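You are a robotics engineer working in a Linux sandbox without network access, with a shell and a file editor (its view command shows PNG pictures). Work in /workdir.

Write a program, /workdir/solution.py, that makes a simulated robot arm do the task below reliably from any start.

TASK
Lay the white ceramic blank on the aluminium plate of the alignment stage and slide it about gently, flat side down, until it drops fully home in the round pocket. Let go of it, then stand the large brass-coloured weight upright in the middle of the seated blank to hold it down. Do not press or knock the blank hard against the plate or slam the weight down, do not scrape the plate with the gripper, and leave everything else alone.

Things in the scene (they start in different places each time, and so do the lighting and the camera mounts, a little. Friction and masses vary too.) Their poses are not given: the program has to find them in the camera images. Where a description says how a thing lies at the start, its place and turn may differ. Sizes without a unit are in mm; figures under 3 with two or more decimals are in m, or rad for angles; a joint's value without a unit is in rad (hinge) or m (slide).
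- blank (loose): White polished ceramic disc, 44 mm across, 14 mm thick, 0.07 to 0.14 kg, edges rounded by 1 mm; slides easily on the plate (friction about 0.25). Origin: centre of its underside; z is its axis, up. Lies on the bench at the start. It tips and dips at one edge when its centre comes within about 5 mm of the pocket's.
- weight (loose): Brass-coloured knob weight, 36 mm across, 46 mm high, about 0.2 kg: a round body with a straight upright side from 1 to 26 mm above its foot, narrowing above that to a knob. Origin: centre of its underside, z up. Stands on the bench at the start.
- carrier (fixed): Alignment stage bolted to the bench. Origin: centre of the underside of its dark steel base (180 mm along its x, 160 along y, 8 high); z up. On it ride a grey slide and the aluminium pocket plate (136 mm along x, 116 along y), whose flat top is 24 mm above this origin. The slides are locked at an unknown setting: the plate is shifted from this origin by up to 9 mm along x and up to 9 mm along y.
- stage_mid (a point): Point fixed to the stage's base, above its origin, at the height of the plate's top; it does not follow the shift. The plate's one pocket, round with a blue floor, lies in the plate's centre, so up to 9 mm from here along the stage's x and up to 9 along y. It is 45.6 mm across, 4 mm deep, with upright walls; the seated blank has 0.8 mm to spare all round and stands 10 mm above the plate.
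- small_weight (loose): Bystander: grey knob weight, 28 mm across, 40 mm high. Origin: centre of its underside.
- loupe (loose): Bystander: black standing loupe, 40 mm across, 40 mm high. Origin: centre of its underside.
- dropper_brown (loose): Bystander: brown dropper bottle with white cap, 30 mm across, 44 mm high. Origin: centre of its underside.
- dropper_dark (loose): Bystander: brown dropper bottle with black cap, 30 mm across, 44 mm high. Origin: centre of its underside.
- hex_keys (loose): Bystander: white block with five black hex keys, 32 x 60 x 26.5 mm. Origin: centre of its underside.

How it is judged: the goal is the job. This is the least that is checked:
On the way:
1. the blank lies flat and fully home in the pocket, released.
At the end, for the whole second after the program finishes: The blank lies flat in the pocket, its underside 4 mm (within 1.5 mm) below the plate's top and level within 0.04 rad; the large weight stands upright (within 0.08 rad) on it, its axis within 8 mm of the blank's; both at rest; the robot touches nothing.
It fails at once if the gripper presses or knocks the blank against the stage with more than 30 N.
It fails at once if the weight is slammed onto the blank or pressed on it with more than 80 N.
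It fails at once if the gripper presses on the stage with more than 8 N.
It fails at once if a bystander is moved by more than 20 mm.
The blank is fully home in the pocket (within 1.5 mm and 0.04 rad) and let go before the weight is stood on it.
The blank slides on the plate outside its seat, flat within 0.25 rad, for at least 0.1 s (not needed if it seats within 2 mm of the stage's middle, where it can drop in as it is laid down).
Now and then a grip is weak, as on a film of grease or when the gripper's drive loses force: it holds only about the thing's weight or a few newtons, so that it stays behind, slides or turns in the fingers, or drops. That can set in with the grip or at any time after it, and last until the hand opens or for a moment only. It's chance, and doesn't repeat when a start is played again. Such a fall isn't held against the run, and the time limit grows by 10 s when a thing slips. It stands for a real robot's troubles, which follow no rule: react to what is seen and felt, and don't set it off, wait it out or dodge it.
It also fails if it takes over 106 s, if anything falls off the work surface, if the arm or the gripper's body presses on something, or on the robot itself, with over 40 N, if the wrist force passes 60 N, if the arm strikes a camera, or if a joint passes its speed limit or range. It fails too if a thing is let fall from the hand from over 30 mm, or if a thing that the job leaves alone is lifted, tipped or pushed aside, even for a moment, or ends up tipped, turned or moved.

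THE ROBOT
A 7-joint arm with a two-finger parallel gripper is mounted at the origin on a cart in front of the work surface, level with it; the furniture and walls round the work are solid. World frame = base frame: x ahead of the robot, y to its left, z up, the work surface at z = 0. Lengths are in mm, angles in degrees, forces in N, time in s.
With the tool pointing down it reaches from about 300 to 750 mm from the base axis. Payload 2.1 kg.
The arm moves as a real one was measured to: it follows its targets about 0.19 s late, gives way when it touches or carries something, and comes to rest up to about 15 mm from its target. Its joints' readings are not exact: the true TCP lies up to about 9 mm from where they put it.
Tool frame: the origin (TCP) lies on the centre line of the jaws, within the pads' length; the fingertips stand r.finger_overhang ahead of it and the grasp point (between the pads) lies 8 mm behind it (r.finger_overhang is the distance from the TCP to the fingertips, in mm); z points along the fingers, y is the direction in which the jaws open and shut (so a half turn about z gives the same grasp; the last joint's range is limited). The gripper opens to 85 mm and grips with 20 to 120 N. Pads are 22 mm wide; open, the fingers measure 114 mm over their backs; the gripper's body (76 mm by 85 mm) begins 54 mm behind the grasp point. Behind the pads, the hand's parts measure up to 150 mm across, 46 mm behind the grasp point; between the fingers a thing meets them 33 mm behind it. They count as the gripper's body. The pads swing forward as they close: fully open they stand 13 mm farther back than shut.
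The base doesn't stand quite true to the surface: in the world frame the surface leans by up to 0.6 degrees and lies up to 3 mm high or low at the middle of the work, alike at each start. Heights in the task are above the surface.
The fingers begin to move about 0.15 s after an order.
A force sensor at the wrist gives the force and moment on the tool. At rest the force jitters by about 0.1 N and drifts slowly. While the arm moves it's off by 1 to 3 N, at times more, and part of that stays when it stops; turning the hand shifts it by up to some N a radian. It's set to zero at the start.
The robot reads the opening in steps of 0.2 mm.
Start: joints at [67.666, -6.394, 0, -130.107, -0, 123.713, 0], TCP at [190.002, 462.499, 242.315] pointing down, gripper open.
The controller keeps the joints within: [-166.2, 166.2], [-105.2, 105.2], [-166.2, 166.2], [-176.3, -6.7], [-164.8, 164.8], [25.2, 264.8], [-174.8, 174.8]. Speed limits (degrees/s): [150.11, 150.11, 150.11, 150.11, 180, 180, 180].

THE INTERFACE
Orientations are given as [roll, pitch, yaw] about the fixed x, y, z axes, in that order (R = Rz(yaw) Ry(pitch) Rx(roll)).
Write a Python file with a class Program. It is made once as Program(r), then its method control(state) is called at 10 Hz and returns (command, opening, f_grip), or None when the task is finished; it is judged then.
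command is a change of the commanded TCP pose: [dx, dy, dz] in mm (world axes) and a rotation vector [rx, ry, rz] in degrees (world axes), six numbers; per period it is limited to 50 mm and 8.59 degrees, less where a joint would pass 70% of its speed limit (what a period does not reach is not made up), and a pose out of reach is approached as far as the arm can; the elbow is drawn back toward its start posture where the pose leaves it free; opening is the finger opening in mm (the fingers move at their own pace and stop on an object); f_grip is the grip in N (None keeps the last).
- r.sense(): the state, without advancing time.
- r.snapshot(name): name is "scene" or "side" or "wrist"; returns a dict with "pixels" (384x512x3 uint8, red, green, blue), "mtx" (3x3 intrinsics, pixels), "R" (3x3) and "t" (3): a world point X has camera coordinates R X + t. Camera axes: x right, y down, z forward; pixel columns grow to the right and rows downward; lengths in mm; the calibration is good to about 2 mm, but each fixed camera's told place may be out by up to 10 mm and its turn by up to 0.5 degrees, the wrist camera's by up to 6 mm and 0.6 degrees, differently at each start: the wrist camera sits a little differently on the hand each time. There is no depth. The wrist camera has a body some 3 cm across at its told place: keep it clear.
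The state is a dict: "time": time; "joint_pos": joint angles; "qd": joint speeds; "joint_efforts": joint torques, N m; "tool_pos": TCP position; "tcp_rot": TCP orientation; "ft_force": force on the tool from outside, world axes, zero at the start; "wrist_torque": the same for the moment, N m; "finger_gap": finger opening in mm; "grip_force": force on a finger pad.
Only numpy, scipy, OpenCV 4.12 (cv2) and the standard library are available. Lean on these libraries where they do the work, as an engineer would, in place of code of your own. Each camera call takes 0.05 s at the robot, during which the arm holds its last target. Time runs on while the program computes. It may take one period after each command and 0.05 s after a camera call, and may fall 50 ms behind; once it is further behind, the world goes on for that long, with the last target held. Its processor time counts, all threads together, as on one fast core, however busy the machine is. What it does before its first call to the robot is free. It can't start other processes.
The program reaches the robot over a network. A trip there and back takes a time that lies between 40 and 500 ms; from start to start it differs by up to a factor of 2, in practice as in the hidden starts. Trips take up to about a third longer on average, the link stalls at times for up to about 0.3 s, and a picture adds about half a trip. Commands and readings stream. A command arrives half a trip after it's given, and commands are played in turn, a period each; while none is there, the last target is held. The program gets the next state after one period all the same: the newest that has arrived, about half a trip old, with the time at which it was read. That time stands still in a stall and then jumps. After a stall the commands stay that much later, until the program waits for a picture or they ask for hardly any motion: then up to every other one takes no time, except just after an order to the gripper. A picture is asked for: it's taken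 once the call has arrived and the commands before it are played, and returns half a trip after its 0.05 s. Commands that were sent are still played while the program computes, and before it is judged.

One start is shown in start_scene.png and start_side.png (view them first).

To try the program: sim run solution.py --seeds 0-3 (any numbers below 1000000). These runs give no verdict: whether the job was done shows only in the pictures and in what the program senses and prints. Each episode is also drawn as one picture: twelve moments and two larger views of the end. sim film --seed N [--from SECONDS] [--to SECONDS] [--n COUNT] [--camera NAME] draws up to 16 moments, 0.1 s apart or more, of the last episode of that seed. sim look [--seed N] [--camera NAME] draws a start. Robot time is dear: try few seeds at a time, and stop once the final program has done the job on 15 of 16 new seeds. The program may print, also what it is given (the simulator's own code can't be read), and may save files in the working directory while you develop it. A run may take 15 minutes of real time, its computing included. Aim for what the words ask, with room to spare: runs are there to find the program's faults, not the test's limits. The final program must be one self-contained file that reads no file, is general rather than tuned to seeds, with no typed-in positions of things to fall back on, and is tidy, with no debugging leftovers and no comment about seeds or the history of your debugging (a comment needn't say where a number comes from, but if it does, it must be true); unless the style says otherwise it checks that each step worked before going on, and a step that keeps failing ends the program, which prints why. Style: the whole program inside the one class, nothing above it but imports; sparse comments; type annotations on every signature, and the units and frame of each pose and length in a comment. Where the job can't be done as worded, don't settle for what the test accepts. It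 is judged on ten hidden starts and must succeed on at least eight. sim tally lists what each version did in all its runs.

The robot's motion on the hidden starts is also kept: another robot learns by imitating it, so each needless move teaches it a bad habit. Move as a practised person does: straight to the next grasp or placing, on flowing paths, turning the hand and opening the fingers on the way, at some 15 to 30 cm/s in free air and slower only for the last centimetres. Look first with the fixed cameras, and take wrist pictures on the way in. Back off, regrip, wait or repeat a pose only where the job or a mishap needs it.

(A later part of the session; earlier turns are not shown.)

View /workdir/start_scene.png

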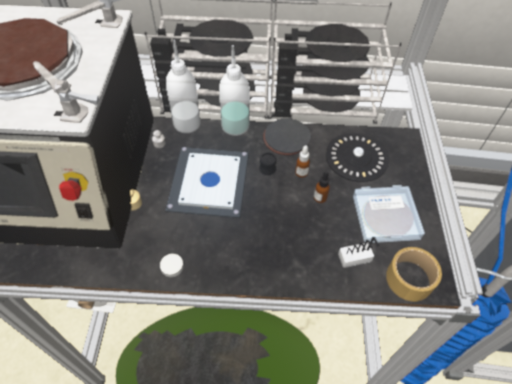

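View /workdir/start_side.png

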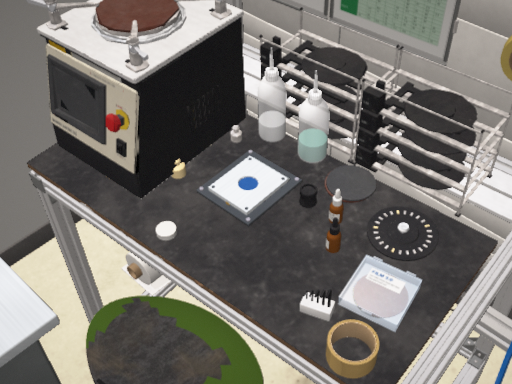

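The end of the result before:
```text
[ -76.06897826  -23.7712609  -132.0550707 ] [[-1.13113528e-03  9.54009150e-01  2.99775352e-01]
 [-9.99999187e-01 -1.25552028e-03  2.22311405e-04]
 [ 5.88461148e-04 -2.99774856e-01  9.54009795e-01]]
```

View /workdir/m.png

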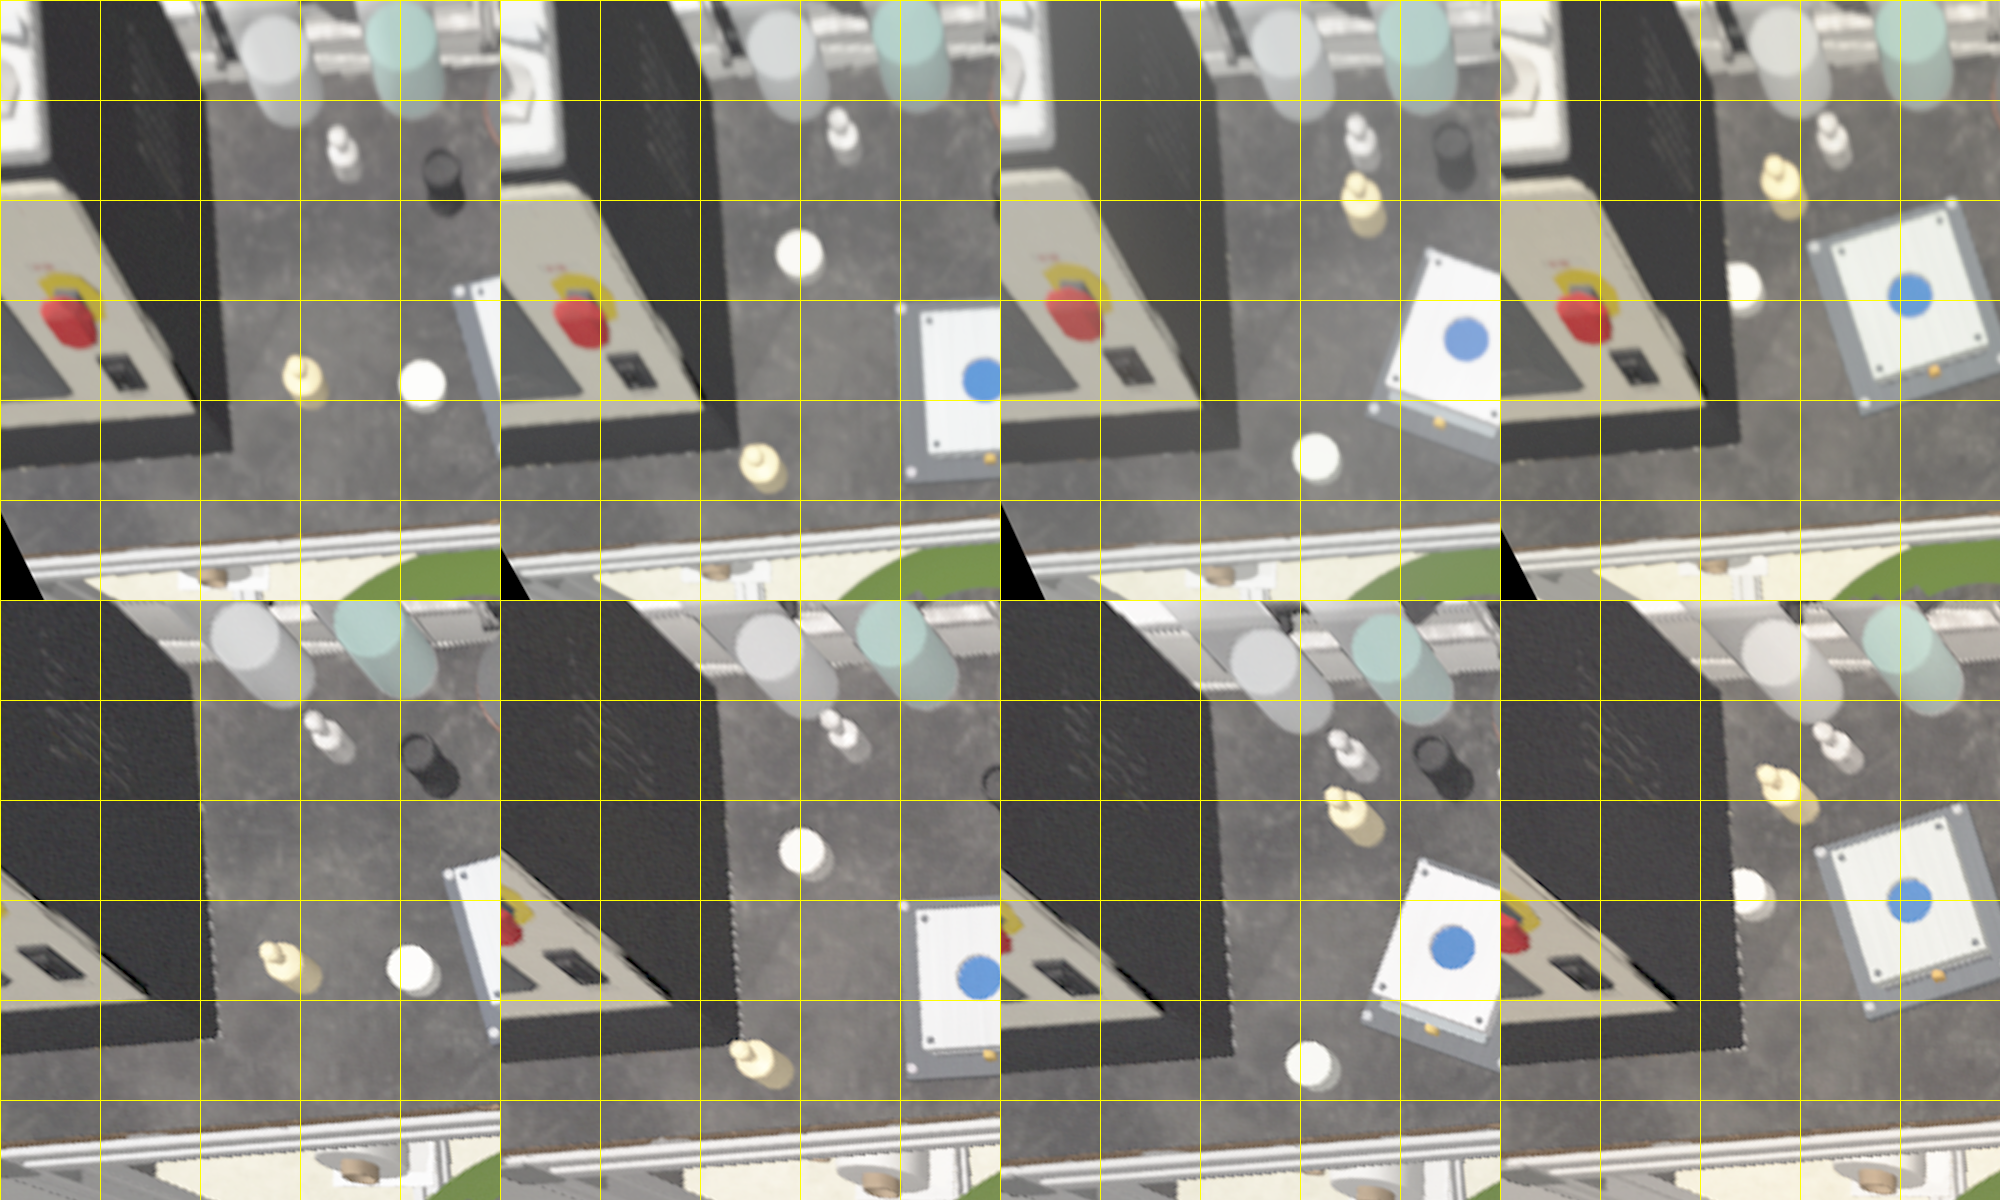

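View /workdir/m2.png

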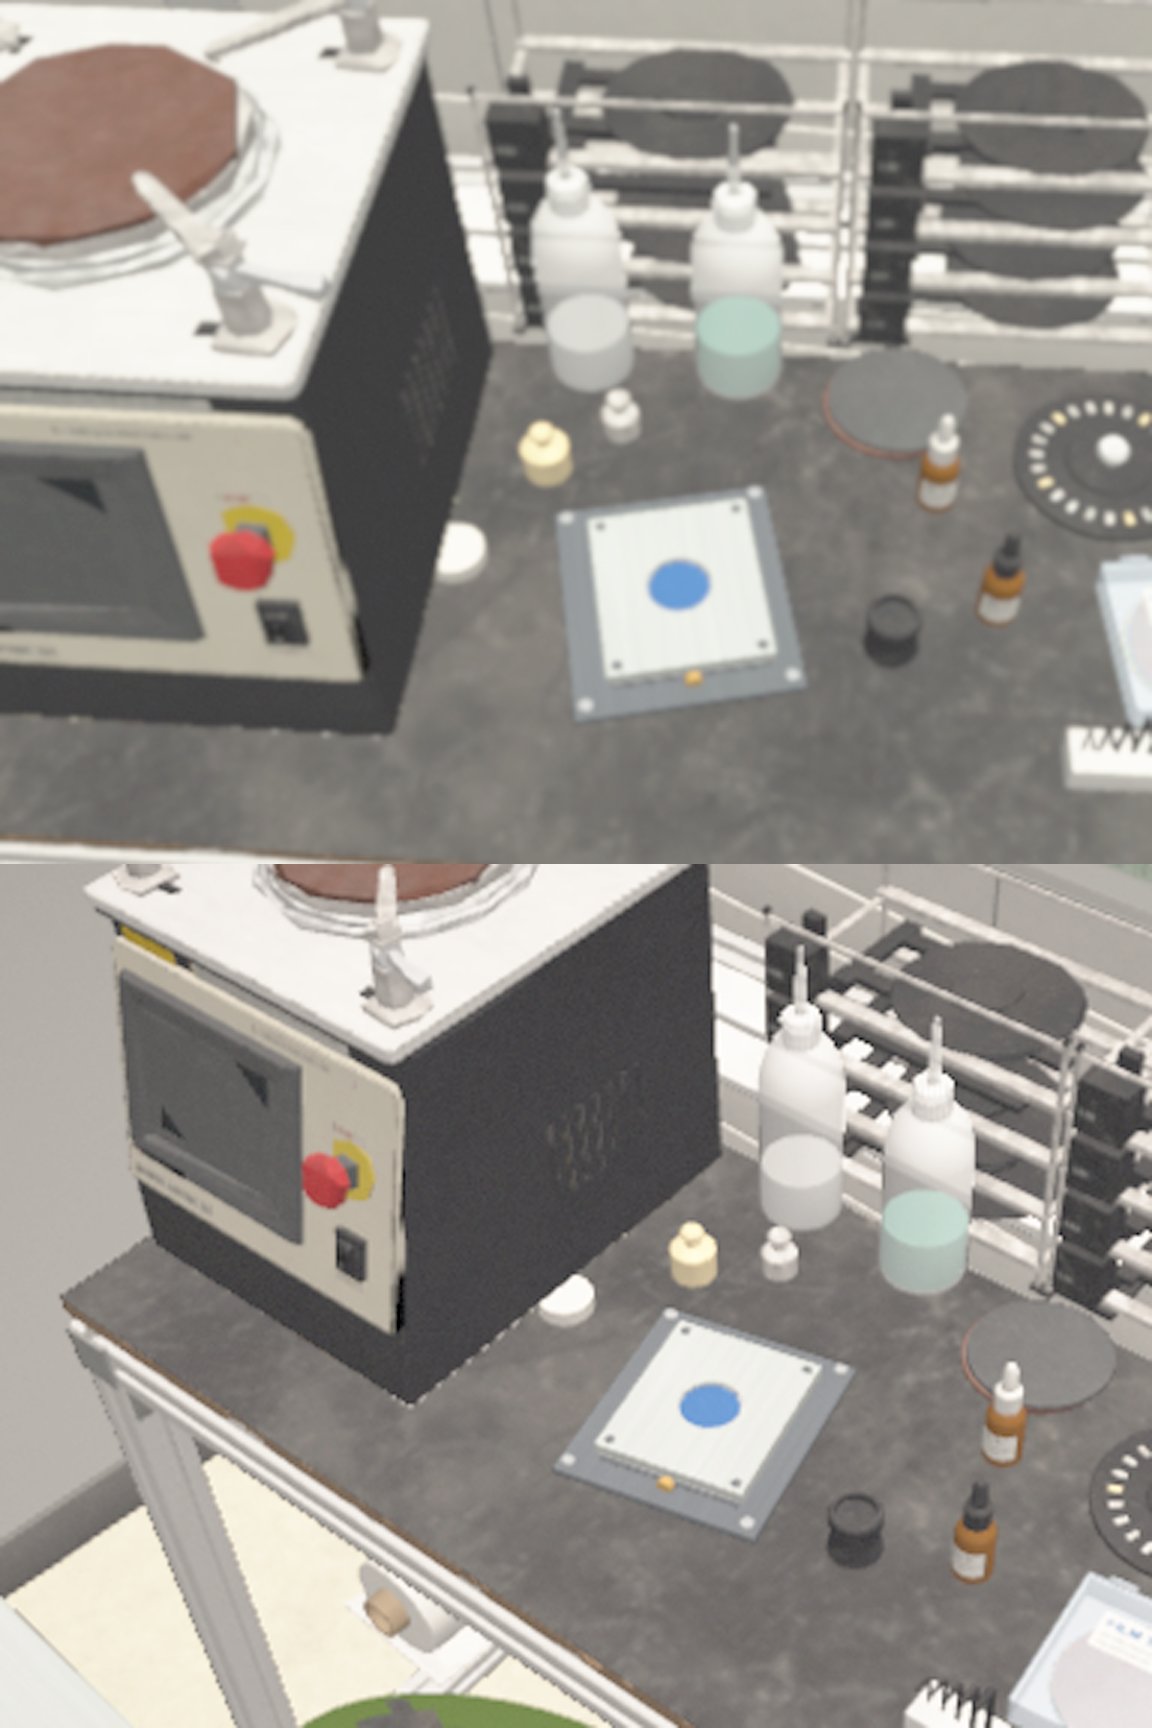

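```bash
cd /workdir; cat > tri.py <<'E'
import cv2,numpy as np,pickle,glob,os
np.set_printoptions(precision=1,suppress=True)
fs=sorted(glob.glob('d/p_*.pk'),key=os.path.getmtime)
o=pickle.load(open(fs[3],'rb'))
P=[o[n]['mtx']@np.c_[o[n]['R'],o[n]['t']] for n in('scene','side')]
for n,a,b in [('pocket',(679,585),(710,1406)),('base c1',(577,718),(555,1467)),('base c2',(805,685),(755,1539)),('knob',(541,432),(692,1234)),('bot front',(393,733),(412,1404)),('bot back',(492,350),(721,1155)),('top front',(298,388),(393,1058)),('panel bot',(362,678),(397,1330)),('estop',(241,560),(322,1180)),('clampbase',(250,335),(397,1005)),('arm tip',(140,180),(386,872)),('blank',(458,548),(567,1297)),('bottle tip',(556,112),(801,950)),('bottle tip2',(733,125),(937,1020))]:
    a=(np.array(a,float)-1)/3;b=(np.array(b,float)-[1,865])/3
    X=cv2.triangulatePoints(P[0],P[1],a,b).ravel();X/=X[3]
    print(n,X[:3],[(p@X)[:2]/(p@X)[2]-q for p,q in zip(P,(a,b))])
E
python3 tri.py; for s in 6 7 8 9 10 11 12 13 14 15 16 17; do sim look --seed $s --camera side & done; wait
```

```text
pocket [ 599.3 -210.9    2.4] [array([-0.1,  1.4]), array([ 0.3, -0.6])]
base c1 [ 490.3 -158.8  -11.9] [array([-0.2,  1.3]), array([ 0.4, -0.5])]
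base c2 [ 540.4 -310.5  -16. ] [array([-0.1,  1.3]), array([ 0.4, -0.5])]
knob [713.2 -82.4  17.6] [array([0., 2.]), array([ 0.4, -0.9])]
bot front [457.6 -39.7  -3.9] [array([-0.2,  1.2]), array([ 0.3, -0.4])]
bot back [820.8  -8.8 -11.4] [array([0.1, 1.7]), array([ 0.3, -0.8])]
top front [497.3 -51.6 295.7] [array([0.1, 1.9]), array([ 0.3, -0.7])]
panel bot [461.2 -36.2  67.6] [array([ 0. , -0.1]), array([-0.,  0.])]
estop [453.8  -2.7 195.3] [array([-0.1,  1.7]), array([ 0.3, -0.6])]
clampbase [533.3 -11.7 295.9] [array([0. , 0.3]), array([ 0. , -0.1])]
arm tip [591.   56.3 339.8] [array([0.5, 2.5]), array([ 0.2, -1. ])]
blank [615.7 -38.6  -8.9] [array([-0.1,  1.7]), array([ 0.4, -0.7])]
bottle tip [828.4 -96.8 226.1] [array([0.4, 2.1]), array([ 0.2, -1. ])]
bottle tip2 [ 835.3 -220.1  220.7] [array([0.5, 2.7]), array([ 0.3, -1.3])]
picture: /workdir/pics/look_18.png
picture: /workdir/pics/look_11.png
picture: /workdir/pics/look_13.png
picture: /workdir/pics/look_19.png
picture: /workdir/pics/look_17.png
picture: /workdir/pics/look_16.png
picture: /workdir/pics/look_10.png
picture: /workdir/pics/look_8.png
picture: /workdir/pics/look_9.png
picture: /workdir/pics/look_12.png
picture: /workdir/pics/look_15.png
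picture: /workdir/pics/look_14.png
```

```bash
cd /workdir; for s in $(seq 18 29); do sim look --seed $s --camera side >/dev/null & done; wait; python3 -c "
import cv2,numpy as np
I=[cv2.imread(f'pics/look_{i}.png')[70:330,60:400] for i in range(8,32)]
cv2.imwrite('m.png',np.vstack([np.hstack(I[i:i+6]) for i in range(0,24,6)]))"
```

View /workdir/m.png

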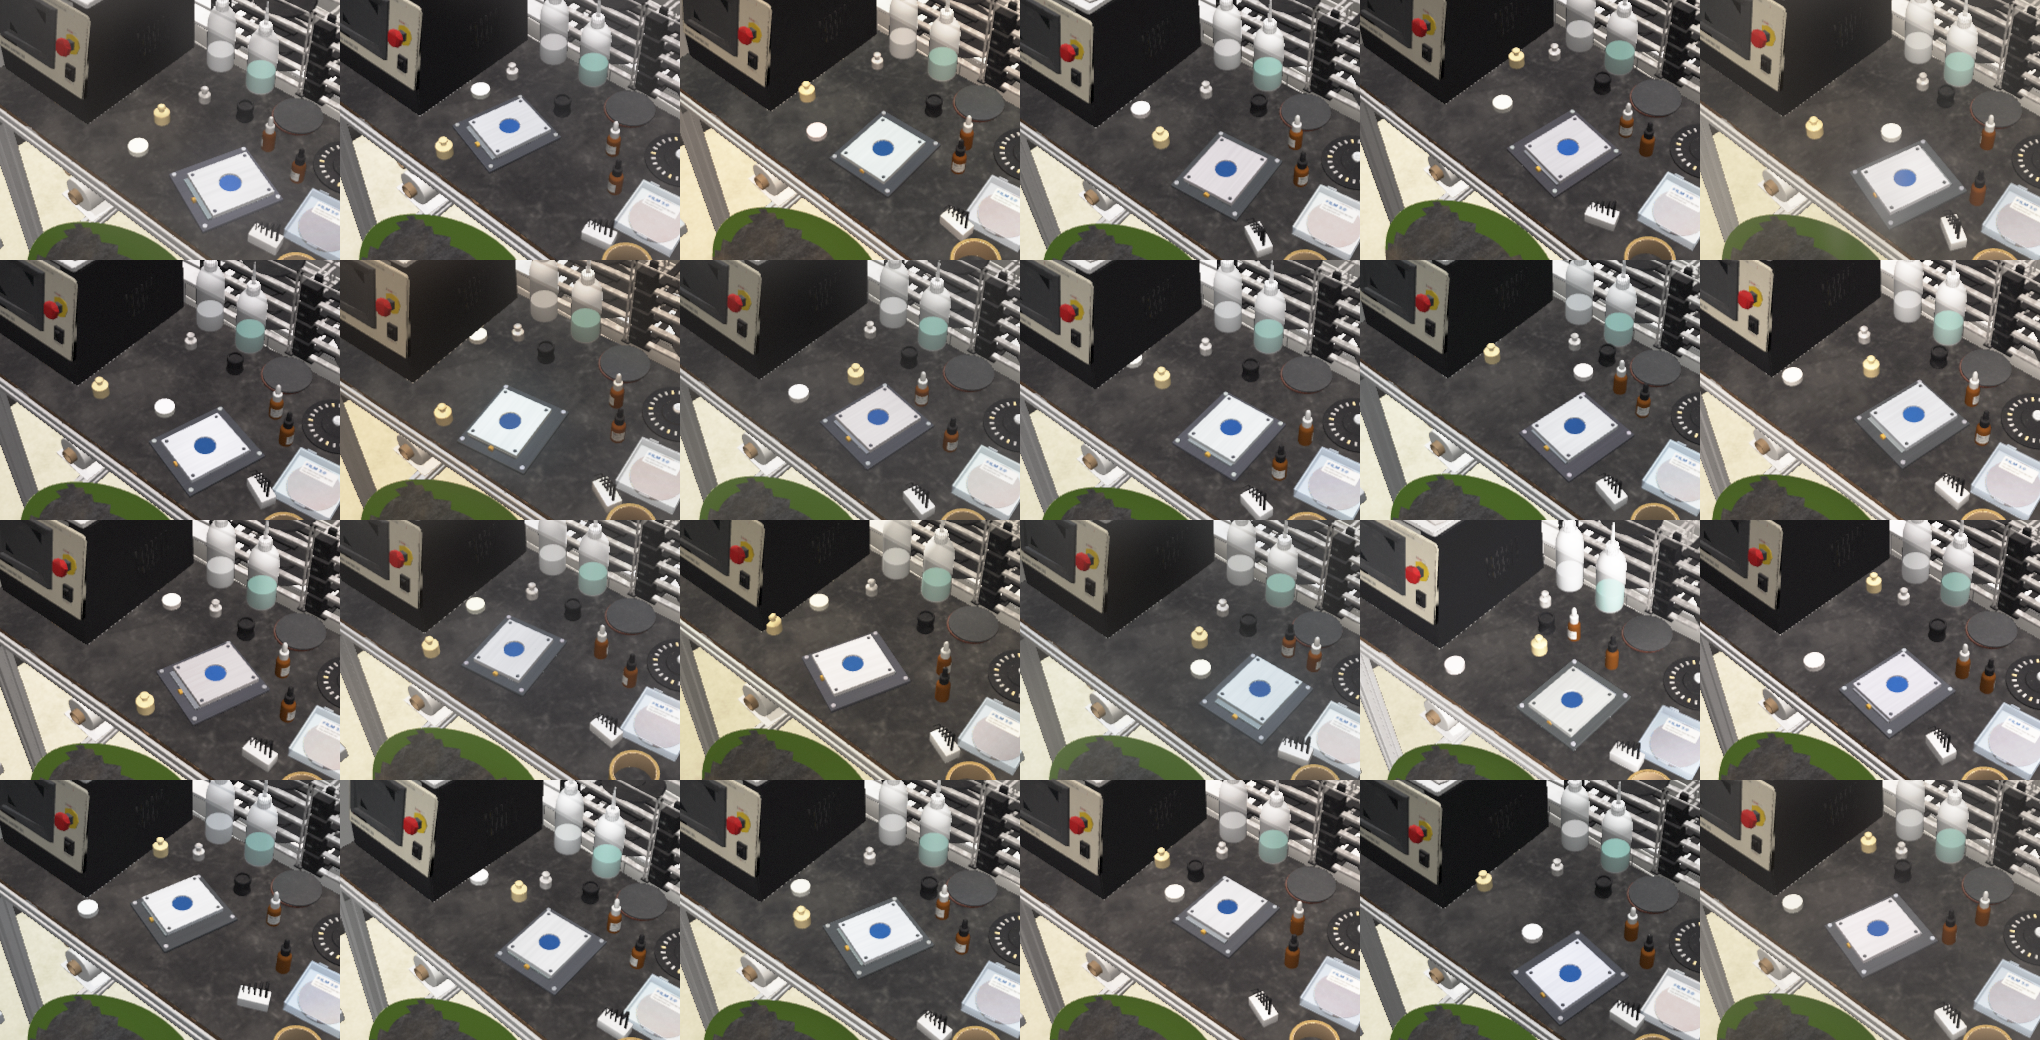

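```bash
cd /workdir; python3 -c "
import cv2,numpy as np
g=lambda x:(255*(x/255)**.6).astype('uint8')
def c(f,x,y): return g(cv2.resize(cv2.imread(f)[y-30:y+30,x-30:x+30],None,fx=8,fy=8,interpolation=cv2.INTER_CUBIC))
I=[c('start_scene.png',133,200),c('start_side.png',179,169),c('pics/look_22.png',60+93,70+103),c('pics/look_17.png',60+115,70+100),c('pics/look_10.png',60+126,70+92),c('pics/look_18.png',60+131,70+92),c('pics/look_30.png',60+124,70+100),c('pics/look_15.png',60+138,70+76)]
cv2.imwrite('m.png',np.vstack([np.hstack(I[i:i+4]) for i in (0,4)]))"
```

View /workdir/m.png

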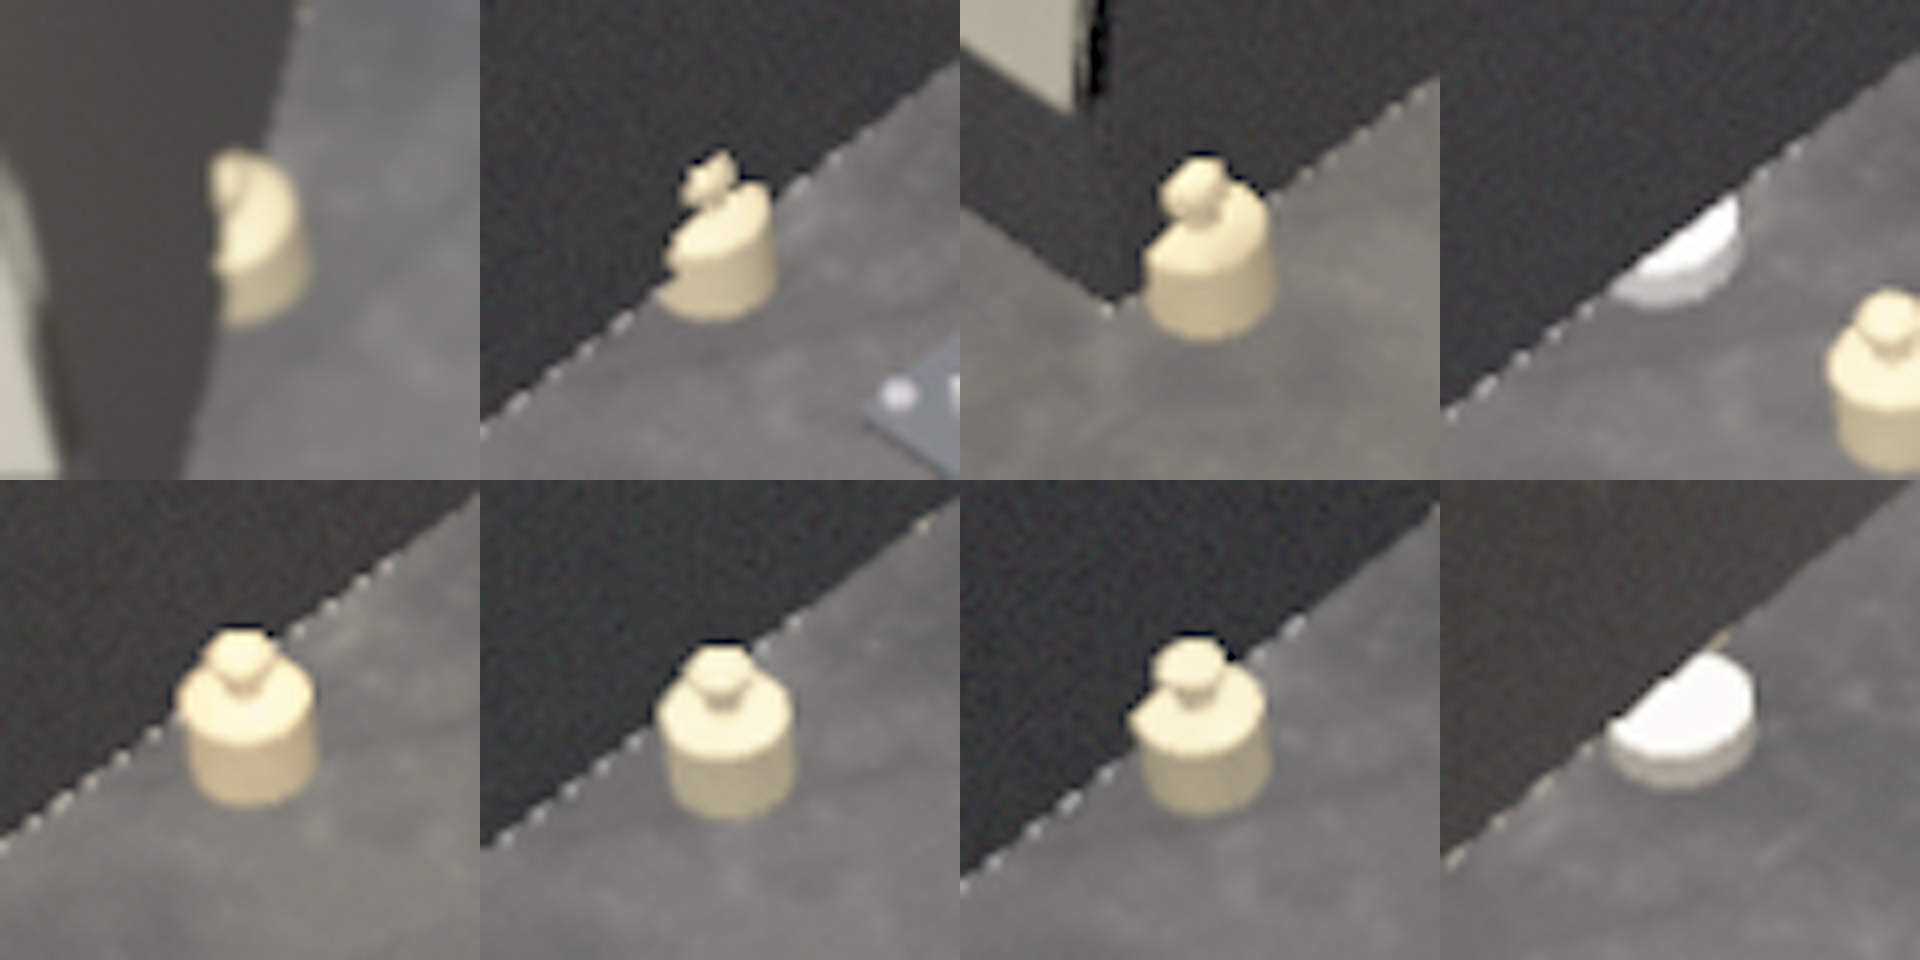

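```bash
cd /workdir; cat > probe2.py <<'E'
import numpy as np, pickle
from scipy.spatial.transform import Rotation as Ro
class Program:
    def __init__(s,r):
        s.r=r; s.g=s.run(); s.log=[]; s.pics=[]; s.op=85; s.p=None
    def control(s,st):
        s.st=st
        if s.p is None: s.p=np.array(st['tool_pos']); s.R=Ro.from_euler('xyz',st['tcp_rot'],degrees=True)
        try: p,R=next(s.g)
        except StopIteration:
            pickle.dump((s.log,s.pics),open('d/e1.pk','wb')); return None
        c=np.r_[p-s.p,(R*s.R.inv()).as_rotvec(degrees=True)]; s.p,s.R=p,R
        s.log.append((st,p,R.as_rotvec()))
        return c,s.op,40
    def mv(s,p,T,R=None,fmax=99):
        p0,R0=s.p,s.R; R=R0 if R is None else R; n=int(T*10); f0=s.st['ft_force']
        for i in range(1,n+1):
            u=i/n; u=u*u*(3-2*u) if fmax==99 else u
            if np.linalg.norm(s.st['ft_force']-f0)>fmax: print('contact',s.st['tool_pos'],s.st['ft_force']); return
            yield p0+(np.array(p)-p0)*u, Ro.from_rotvec(u*(R*R0.inv()).as_rotvec())*R0
    def w(s,T):
        for i in range(int(T*10)): yield s.p,s.R
    def snap(s,*ns):
        for n in ns: s.pics.append((n,s.r.snapshot(n),s.r.sense()))
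    def run(s):
        R=Ro.from_euler('xyz',[180,0,85],degrees=True)
        s.snap('scene','side')
        yield from s.mv([330,100,240],1.8,R)
        yield from s.mv([340,-170,220],1.4)
        yield from s.mv([510,-200,150],1.2); yield from s.w(1); s.snap('wrist','scene','side')
        yield from s.mv([510,-215,70],1); yield from s.w(1); s.snap('wrist')
        for d in ([10,0,0],[-10,0,0],[0,10,0],[0,-10,0],[0,0,10],[0,0,-10]):
            yield from s.mv(s.p+d,1,fmax=98); yield from s.w(.5)
        s.op=0
        yield from s.mv([600,-150,120],1.2); yield from s.w(.7);s.snap('wrist')
        yield from s.mv([600,20,120],5,fmax=7); s.snap('scene','side','wrist')
        yield from s.mv([600,-150,120],1)
E
sim run probe2.py --seeds 2; python3 -c "
import pickle,numpy as np,cv2
np.set_printoptions(precision=1,suppress=True,linewidth=200)
L,P=pickle.load(open('d/e1.pk','rb'))
for st,p,R in L: print('%.2f'%st['time'],p,st['tool_pos']-p,st['tcp_rot'],st['ft_force'],st['finger_gap'])
I=[x[1]['pixels'][...,::-1] for x in P[2:]]
cv2.imwrite('m.png',np.vstack([np.hstack(I[i:i+4]) for i in (0,4)]))"
```

View /workdir/m.png

```text
seed 2: stopped at 18.92 s: the arm or the gripper's body pressed on something with over 40 N (arm wrist1 on lapper_left_c14) (18.92 s)
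  peaks (forces smoothed over 0.04 s; joint_speed as a share of its limit): {'wrist_N': 2.9, 'joint_speed': 0.34}
seed 2 drawn, picture: /workdir/pics/film_5_2.png
1 run
Traceback (most recent call last):
  File "<string>", line 4, in <module>
    L,P=pickle.load(open('d/e1.pk','rb'))
                    ~~~~^^^^^^^^^^^^^^^^
FileNotFoundError: [Errno 2] No such file or directory: 'd/e1.pk'
```

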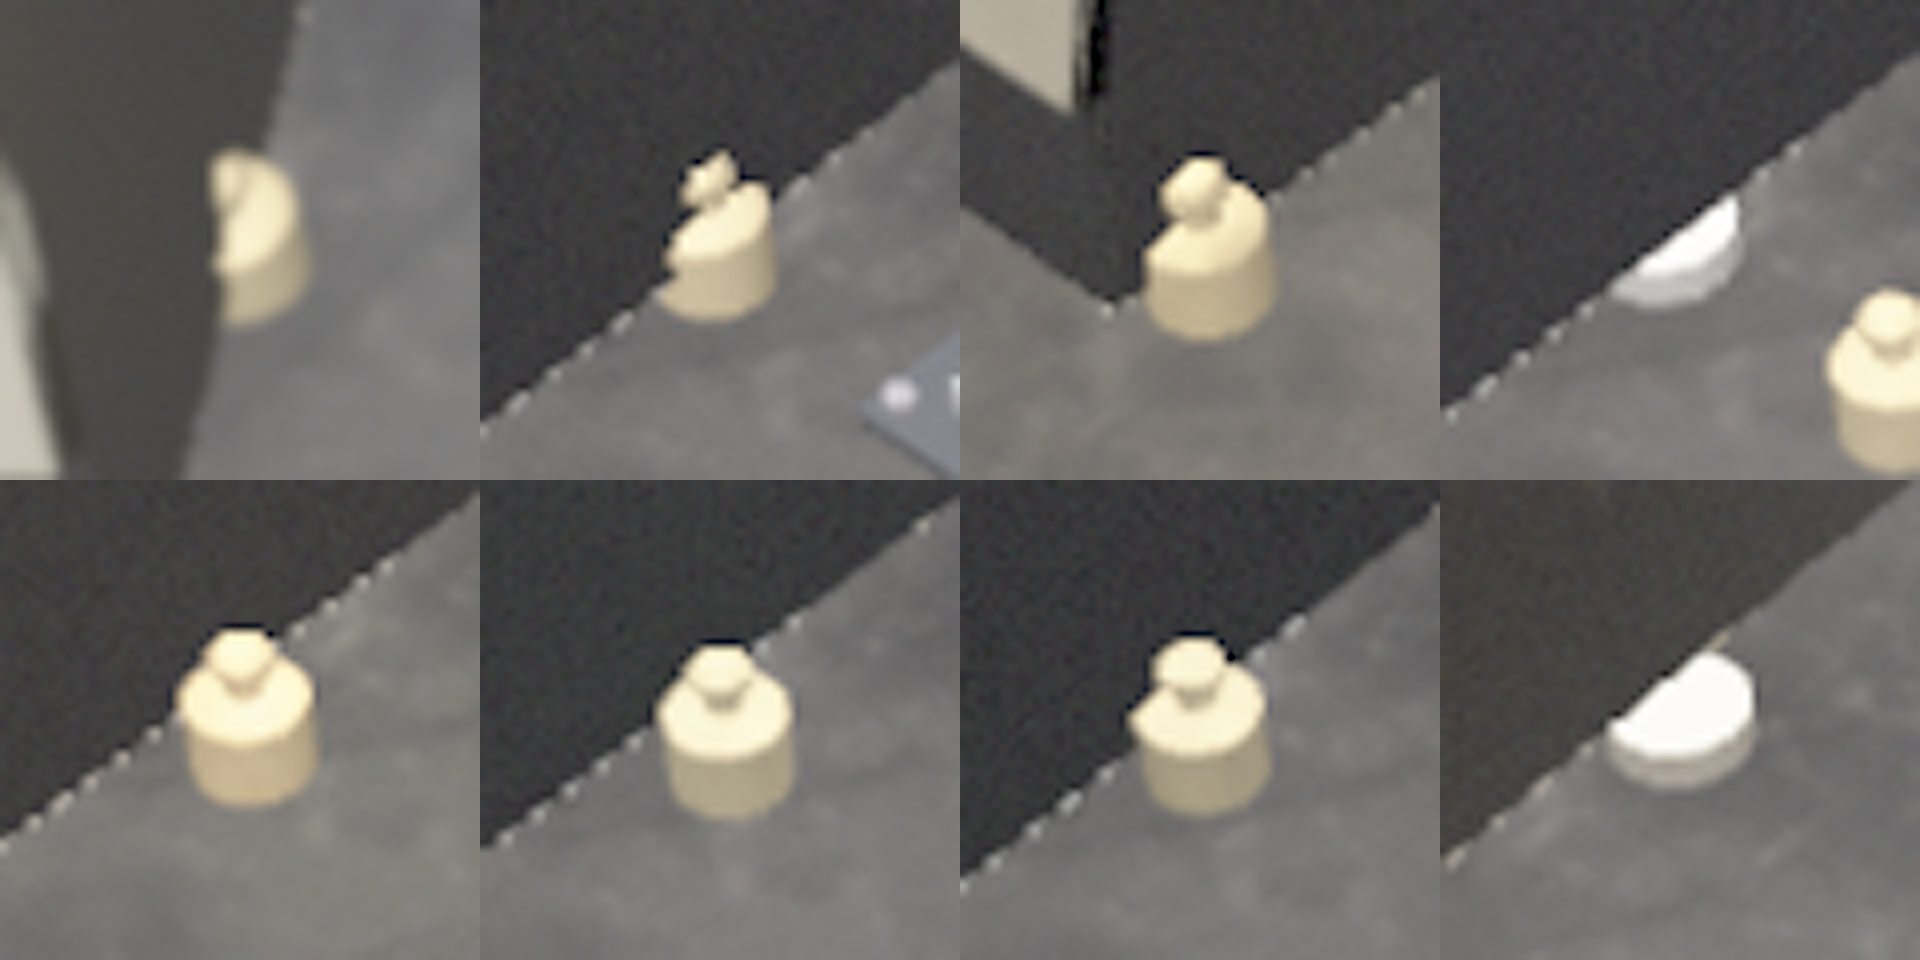

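View /workdir/pics/film_5_2.png

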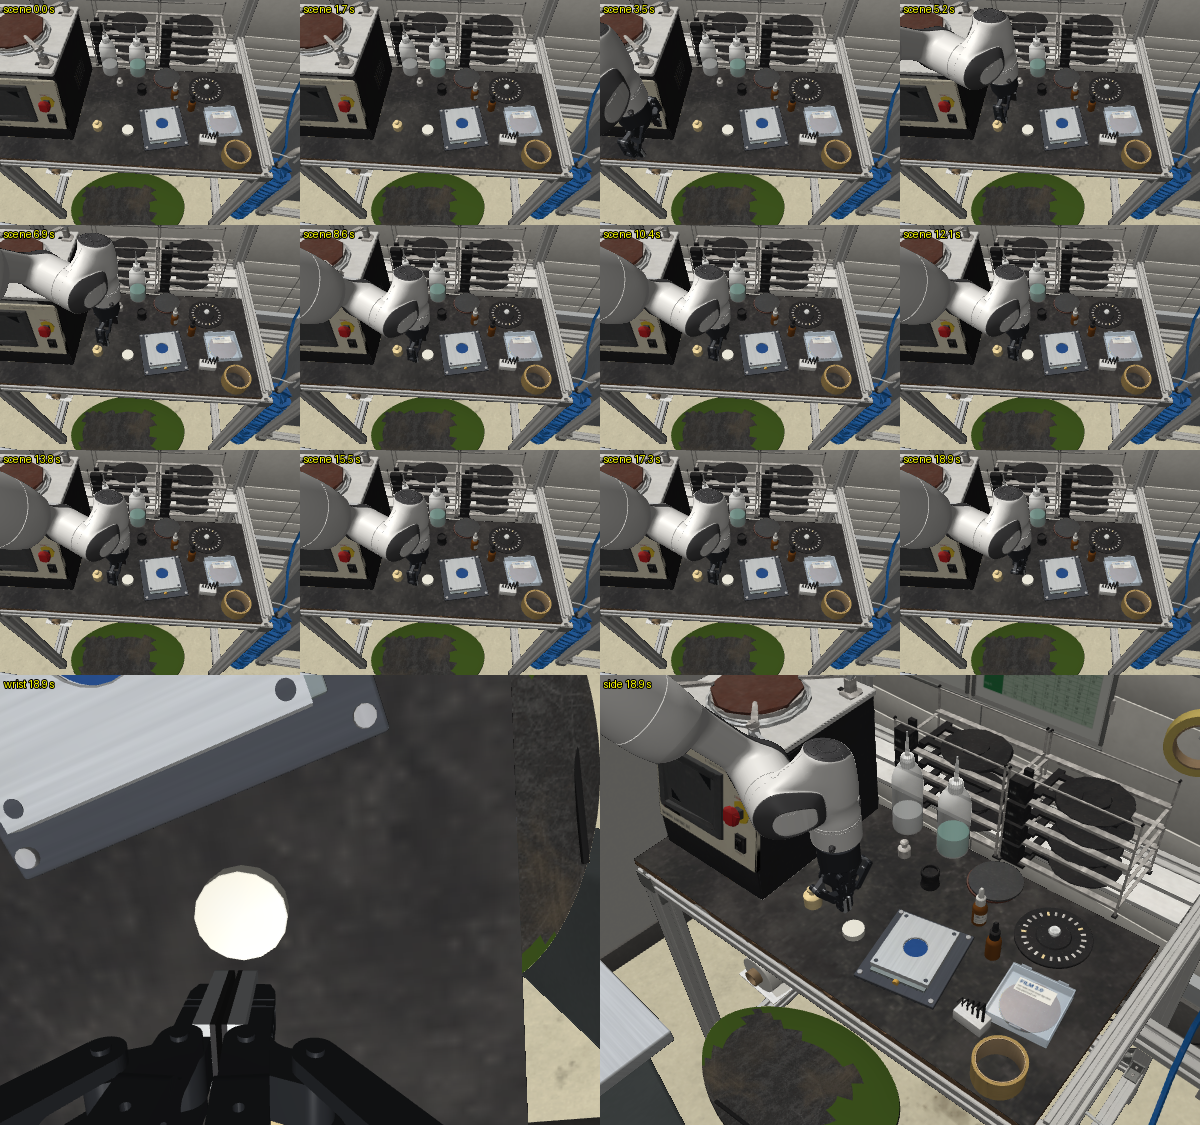

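```bash
cd /workdir; cat > kin.py <<'E'
import numpy as np
from scipy.spatial.transform import Rotation as Ro
np.set_printoptions(precision=1,suppress=True,linewidth=200)
DH=[(0,333,0),(0,0,-90),(0,316,90),(82.5,0,90),(-82.5,384,-90),(0,0,90),(88,0,90)]
Q0=np.radians([67.666,-6.394,0,-130.107,0,123.713,0])
def frames(q):
    T=np.eye(4);o=[]
    for (a,d,al),t in zip(DH,q):
        ca,sa,c,s=np.cos(np.radians(al)),np.sin(np.radians(al)),np.cos(t),np.sin(t)
        T=T@np.array([[c,-s,0,a],[s*ca,c*ca,-sa,-d*sa],[s*sa,c*sa,ca,d*ca],[0,0,0,1]]);o.append(T)
    return o
L=frames(Q0)[6][2,3]-242.315
def fk(q):
    F=frames(q);return F[6][:3,3]+L*F[6][:3,2],F[6][:3,:3],F
def ik(p,R,q,n=60,k=.1):
    q=q.copy()
    for i in range(n):
        x,Rr,F=fk(q)
        J=np.array([np.r_[np.cross(f[:3,2],x-f[:3,3])/1000,f[:3,2]] for f in F]).T
        e=np.r_[(p-x)/1000,Ro.from_matrix(R@Rr.T).as_rotvec()];e*=min(1,.3/(np.linalg.norm(e)+1e-9))
        Jp=np.linalg.pinv(J);q+=Jp@e+k*(np.eye(7)-Jp@J)@(Q0-q)
    return q
def ori(az,tilt):
    return (Ro.from_euler('z',az,degrees=True)*Ro.from_euler('x',180,degrees=True)*Ro.from_euler('y',-tilt,degrees=True)).as_matrix()
SP={3:[(0,0,0,65),(-82,60,0,62),(-82,100,0,60)],4:[(0,0,-240,60),(0,20,-190,58),(0,60,-140,45),(0,80,-90,42),(0,85,-45,45),(0,80,0,52),(0,40,0,55)],5:[(0,0,0,52),(88,30,0,52),(88,-10,0,50)],6:[(0,0,75,48),(45,45,82,28),(0,0,120,45),(0,0,160,45)]}
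def box(P,lo,hi): return np.linalg.norm(np.maximum(np.maximum(lo-P,P-hi),0))
def clear(q):
    F=frames(q);b=(1e9,)
    for k,v in SP.items():
        for s in v:
            P=(F[k]@np.r_[s[:3],1])[:3]
            b=min(b,(round(min(box(P,np.array([450,-50,0]),np.array([830,280,320])),box(P,np.array([500,-45,0]),np.array([830,280,375])))-s[3]),k+1,s))
    return b
if __name__=='__main__':
    print(L,fk(Q0)[:2],ori(-90,30))
    q=ik(np.array([330,100,240.]),ori(85,0),Q0);q=ik(np.array([510,-210,70.]),ori(85,0),q);print(np.degrees(q),clear(q))
    for p in [(420,-50,15),(500,-50,15),(600,-40,15),(720,-40,15),(600,-100,15),(720,-120,15),(520,-200,35),(600,-210,35),(520,-330,35)]:
      for az in(-90,-120):
        for t in (0,20,30,40):
            q=ik(np.array([340,-100,240.]),ori(-20,0),Q0);q=ik(np.array(p,float),ori(az,t),q,100);print(p,az,t,np.degrees(q),clear(q))
E
python3 kin.py
```

```text
269.40003790005187 (array([190. , 462.5, 242.3]), array([[ 0.4,  0.9,  0. ],
       [ 0.9, -0.4, -0. ],
       [ 0. ,  0. , -1. ]])) [[ 0.  -1.  -0. ]
 [-0.9 -0.   0.5]
 [-0.5  0.  -0.9]]
[  -3.9   19.1  -18.1 -126.9   10.2  144.7 -114.4] (-1, 5, (0, 80, 0, 52))
(420, -50, 15) -90 0 [  42.    16.6  -42.6 -149.9   32.8  159.1   59.6] (-22, 6, (88, 30, 0, 52))
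(420, -50, 15) -90 20 [  22.6   17.3  -33.9 -143.6   52.1  141.8   33.3] (-40, 5, (0, 80, 0, 52))
(420, -50, 15) -90 30 [  15.4   20.7  -32.7 -139.5   56.8  130.3   25.3] (-16, 5, (0, 80, 0, 52))
(420, -50, 15) -90 40 [   7.7   25.4  -30.7 -134.8   59.4  118.6   19.7] (29, 5, (0, 85, -45, 45))
(420, -50, 15) -120 0 [  48.7   18.9  -48.3 -149.2   38.9  157.4   85.3] (-22, 6, (88, 30, 0, 52))
(420, -50, 15) -120 20 [  26.2   14.5  -34.1 -149.1   70.2  151.9   47.7] (-22, 5, (0, 80, 0, 52))
(420, -50, 15) -120 30 [  20.6   15.8  -34.8 -148.4   79.7  141.9   34.2] (-3, 5, (0, 80, 0, 52))
(420, -50, 15) -120 40 [  13.9   18.9  -34.7 -147.3   84.6  130.1   24.7] (44, 7, (0, 0, 160, 45))
(500, -50, 15) -90 0 [  35.9   25.9  -37.8 -134.7   34.   151.4   60.3] (-52, 5, (0, 80, 0, 52))
(500, -50, 15) -90 20 [  18.2   26.   -29.4 -129.2   50.4  136.3   38.8] (-52, 5, (0, 80, 0, 52))
(500, -50, 15) -90 30 [  11.    28.6  -27.4 -125.4   55.5  126.2   31.6] (-22, 5, (0, 85, -45, 45))
(500, -50, 15) -90 40 [   3.6   32.5  -25.  -120.9   58.7  115.8   26.6] (18, 5, (0, 80, -90, 42))
(500, -50, 15) -120 0 [  40.9   28.   -42.5 -134.2   38.9  149.7   87. ] (-53, 5, (0, 40, 0, 55))
(500, -50, 15) -120 20 [  22.3   23.   -30.3 -135.9   65.6  147.3   55.6] (-55, 5, (0, 40, 0, 55))
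(500, -50, 15) -120 30 [  16.4   23.6  -29.3 -135.5   76.5  139.4   42.2] (-24, 5, (0, 80, 0, 52))
(500, -50, 15) -120 40 [  10.3   25.7  -28.5 -134.9   83.4  129.4   32.4] (16, 7, (0, 0, 160, 45))
(600, -40, 15) -90 0 [  28.8   37.   -32.8 -114.1   32.   142.    65.3] (-55, 5, (0, 40, 0, 55))
(600, -40, 15) -90 20 [  12.6   36.7  -23.9 -109.3   46.7  130.1   47.6] (-55, 5, (0, 40, 0, 55))
(600, -40, 15) -90 30 [   5.4   38.9  -20.7 -105.7   52.2  121.8   41.3] (-39, 5, (0, 80, -90, 42))
(600, -40, 15) -90 40 [  -1.6   42.2  -17.6 -101.3   56.1  113.1   36.8] (4, 5, (0, 60, -140, 45))
(600, -40, 15) -120 0 [  32.5   38.7  -36.9 -113.7   36.1  140.5   92.8] (-55, 5, (0, 40, 0, 55))
(600, -40, 15) -120 20 [  17.6   33.3  -25.7 -117.9   59.2  142.5   66.5] (-55, 5, (0, 40, 0, 55))
(600, -40, 15) -120 30 [  11.3   33.1  -22.7 -118.3   70.8  137.7   53.5] (-45, 5, (0, 85, -45, 45))
(600, -40, 15) -120 40 [   5.6   34.3  -20.9 -118.1   79.9  130.2   43. ] (-1, 5, (0, 80, -90, 42))
(720, -40, 15) -90 0 [ 16.9  52.6 -26.1 -82.1  26.5 128.6  73. ] (-55, 5, (0, 40, 0, 55))
(720, -40, 15) -90 20 [  2.9  53.4 -16.3 -77.   38.7 119.9  60.1] (-52, 5, (0, 80, 0, 52))
(720, -40, 15) -90 30 [ -4.   56.1 -11.7 -72.5  43.5 113.7  55.6] (-35, 5, (0, 80, -90, 42))
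(720, -40, 15) -90 40 [-10.8  60.4  -6.8 -66.5  46.9 106.9  52.8] (9, 5, (0, 20, -190, 58))
(720, -40, 15) -120 0 [ 19.3  53.7 -29.4 -81.8  30.  127.6 101.4] (-55, 5, (0, 40, 0, 55))
(720, -40, 15) -120 20 [  9.3  47.9 -20.3 -90.4  49.3 134.6  80.3] (-55, 5, (0, 40, 0, 55))
(720, -40, 15) -120 30 [  3.4  47.  -15.6 -92.2  59.8 133.8  68.8] (-52, 5, (0, 80, 0, 52))
(720, -40, 15) -120 40 [ -2.4  47.5 -11.9 -92.7  69.5 130.2  58.3] (-15, 5, (0, 20, -190, 58))
(600, -100, 15) -90 0 [  22.8   37.9  -32.9 -112.5   32.1  141.1   59.7] (-55, 5, (0, 40, 0, 55))
(600, -100, 15) -90 20 [   6.9   38.7  -24.4 -105.8   45.   126.9   44.2] (-36, 5, (0, 80, -90, 42))
(600, -100, 15) -90 30 [  -0.4   41.3  -21.2 -101.2   49.6  118.    39.1] (12, 5, (0, 60, -140, 45))
(600, -100, 15) -90 40 [ -7.6  45.2 -17.7 -95.7  52.9 109.   35.7] (50, 5, (0, 60, -140, 45))
(600, -100, 15) -120 0 [  26.5   39.6  -36.8 -112.1   36.2  139.7   87.3] (-55, 5, (0, 40, 0, 55))
(600, -100, 15) -120 20 [  11.7   35.   -26.6 -114.9   57.4  138.9   63. ] (-38, 5, (0, 80, -90, 42))
(600, -100, 15) -120 30 [   5.3   35.1  -23.6 -114.8   67.4  133.6   51.7] (3, 5, (0, 80, -90, 42))
(600, -100, 15) -120 40 [  -0.8   36.5  -21.5 -114.    75.2  126.1   42.6] (43, 5, (0, 60, -140, 45))
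(720, -120, 15) -90 0 [  9.8  54.1 -25.8 -79.   26.3 127.2  67.3] (-55, 5, (0, 40, 0, 55))
(720, -120, 15) -90 20 [ -4.8  56.9 -15.7 -70.   36.4 115.3  56.8] (-14, 5, (0, 60, -140, 45))
(720, -120, 15) -90 30 [-12.1  61.  -10.4 -62.8  39.7 107.9  54.2] (31, 5, (0, 20, -190, 58))
(720, -120, 15) -90 40 [-19.4  67.6  -4.  -52.8  41.1  99.7  53.7] (74, 5, (0, 0, -240, 60))
(720, -120, 15) -120 0 [ 12.   55.2 -29.  -78.8  29.7 126.4  95.8] (-55, 5, (0, 40, 0, 55))
(720, -120, 15) -120 20 [  1.7  50.4 -20.2 -85.4  47.5 130.3  76.5] (-30, 5, (0, 80, -90, 42))
(720, -120, 15) -120 30 [ -4.3  50.  -15.8 -86.4  56.5 128.6  66.8] (6, 5, (0, 20, -190, 58))
(720, -120, 15) -120 40 [-10.1  50.9 -12.  -86.2  64.6 124.7  58.1] (36, 5, (0, 20, -190, 58))
(520, -200, 35) -90 0 [  18.5   29.9  -38.4 -124.2   31.9  144.1   47.2] (-29, 5, (0, 85, -45, 45))
(520, -200, 35) -90 20 [   2.1   32.8  -31.  -114.2   42.9  124.5   33.3] (57, 5, (0, 80, -90, 42))
(520, -200, 35) -90 30 [  -5.6   36.4  -27.8 -108.    46.3  113.8   29.3] (98, 5, (0, 60, -140, 45))
(520, -200, 35) -90 40 [ -13.3   41.1  -24.2 -101.1   48.7  103.3   27. ] (136, 5, (0, 20, -190, 58))
(520, -200, 35) -120 0 [  22.6   31.9  -42.6 -123.7   36.1  142.6   74.5] (-32, 5, (0, 85, -45, 45))
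(520, -200, 35) -120 20 [   6.5   29.   -33.7 -122.8   55.1  135.    52.1] (56, 5, (0, 80, -90, 42))
(520, -200, 35) -120 30 [  -0.4   30.2  -31.2 -121.1   62.8  127.2   43. ] (105, 5, (0, 80, -90, 42))
(520, -200, 35) -120 40 [  -7.4   32.7  -28.8 -118.8   68.5  118.2   36.1] (145, 5, (0, 60, -140, 45))
(600, -210, 35) -90 0 [  11.8   39.3  -33.4 -106.4   30.4  136.5   51.7] (-33, 5, (0, 80, -90, 42))
(600, -210, 35) -90 20 [ -4.   42.2 -25.2 -95.8  40.6 118.8  40.4] (58, 5, (0, 60, -140, 45))
(600, -210, 35) -90 30 [-11.6  45.9 -21.2 -89.   44.  109.   37.4] (98, 5, (0, 20, -190, 58))
(600, -210, 35) -90 40 [-19.3  50.9 -16.8 -81.1  46.4  99.4  36.2] (131, 5, (0, 20, -190, 58))
(600, -210, 35) -120 0 [  15.1   40.8  -37.2 -106.1   34.2  135.3   79.5] (-36, 5, (0, 80, -90, 42))
(600, -210, 35) -120 20 [   1.    37.8  -28.3 -106.6   51.9  130.6   59.8] (51, 5, (0, 60, -140, 45))
(600, -210, 35) -120 30 [  -5.6   38.4  -25.1 -105.4   59.8  124.8   51.4] (91, 5, (0, 60, -140, 45))
(600, -210, 35) -120 40 [ -12.2   40.3  -22.2 -103.6   66.2  117.7   44.6] (124, 5, (0, 20, -190, 58))
(520, -330, 35) -90 0 [   1.7   37.2  -35.6 -111.1   31.9  138.2   37.2] (72, 5, (0, 60, -140, 45))
(520, -330, 35) -90 20 [-14.1  42.4 -28.2 -96.4  38.5 115.4  29.2] (157, 5, (0, 20, -190, 58))
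(520, -330, 35) -90 30 [-22.1  47.2 -24.  -87.1  40.4 103.8  28. ] (192, 5, (0, 20, -190, 58))
(520, -330, 35) -90 40 [-30.4  53.5 -18.9 -76.3  41.5  92.5  28.5] (212, 4, (0, 0, 0, 65))
(520, -330, 35) -120 0 [   5.1   38.9  -39.3 -110.7   35.6  136.9   65. ] (66, 5, (0, 60, -140, 45))
(520, -330, 35) -120 20 [ -10.    38.1  -31.4 -106.5   50.   125.4   48.5] (156, 5, (0, 60, -140, 45))
(520, -330, 35) -120 30 [ -17.3   39.9  -28.2 -103.2   55.6  117.5   42.5] (191, 5, (0, 20, -190, 58))
(520, -330, 35) -120 40 [-24.5  42.9 -24.8 -99.2  60.  109.   38.2] (219, 5, (0, 0, -240, 60))
```

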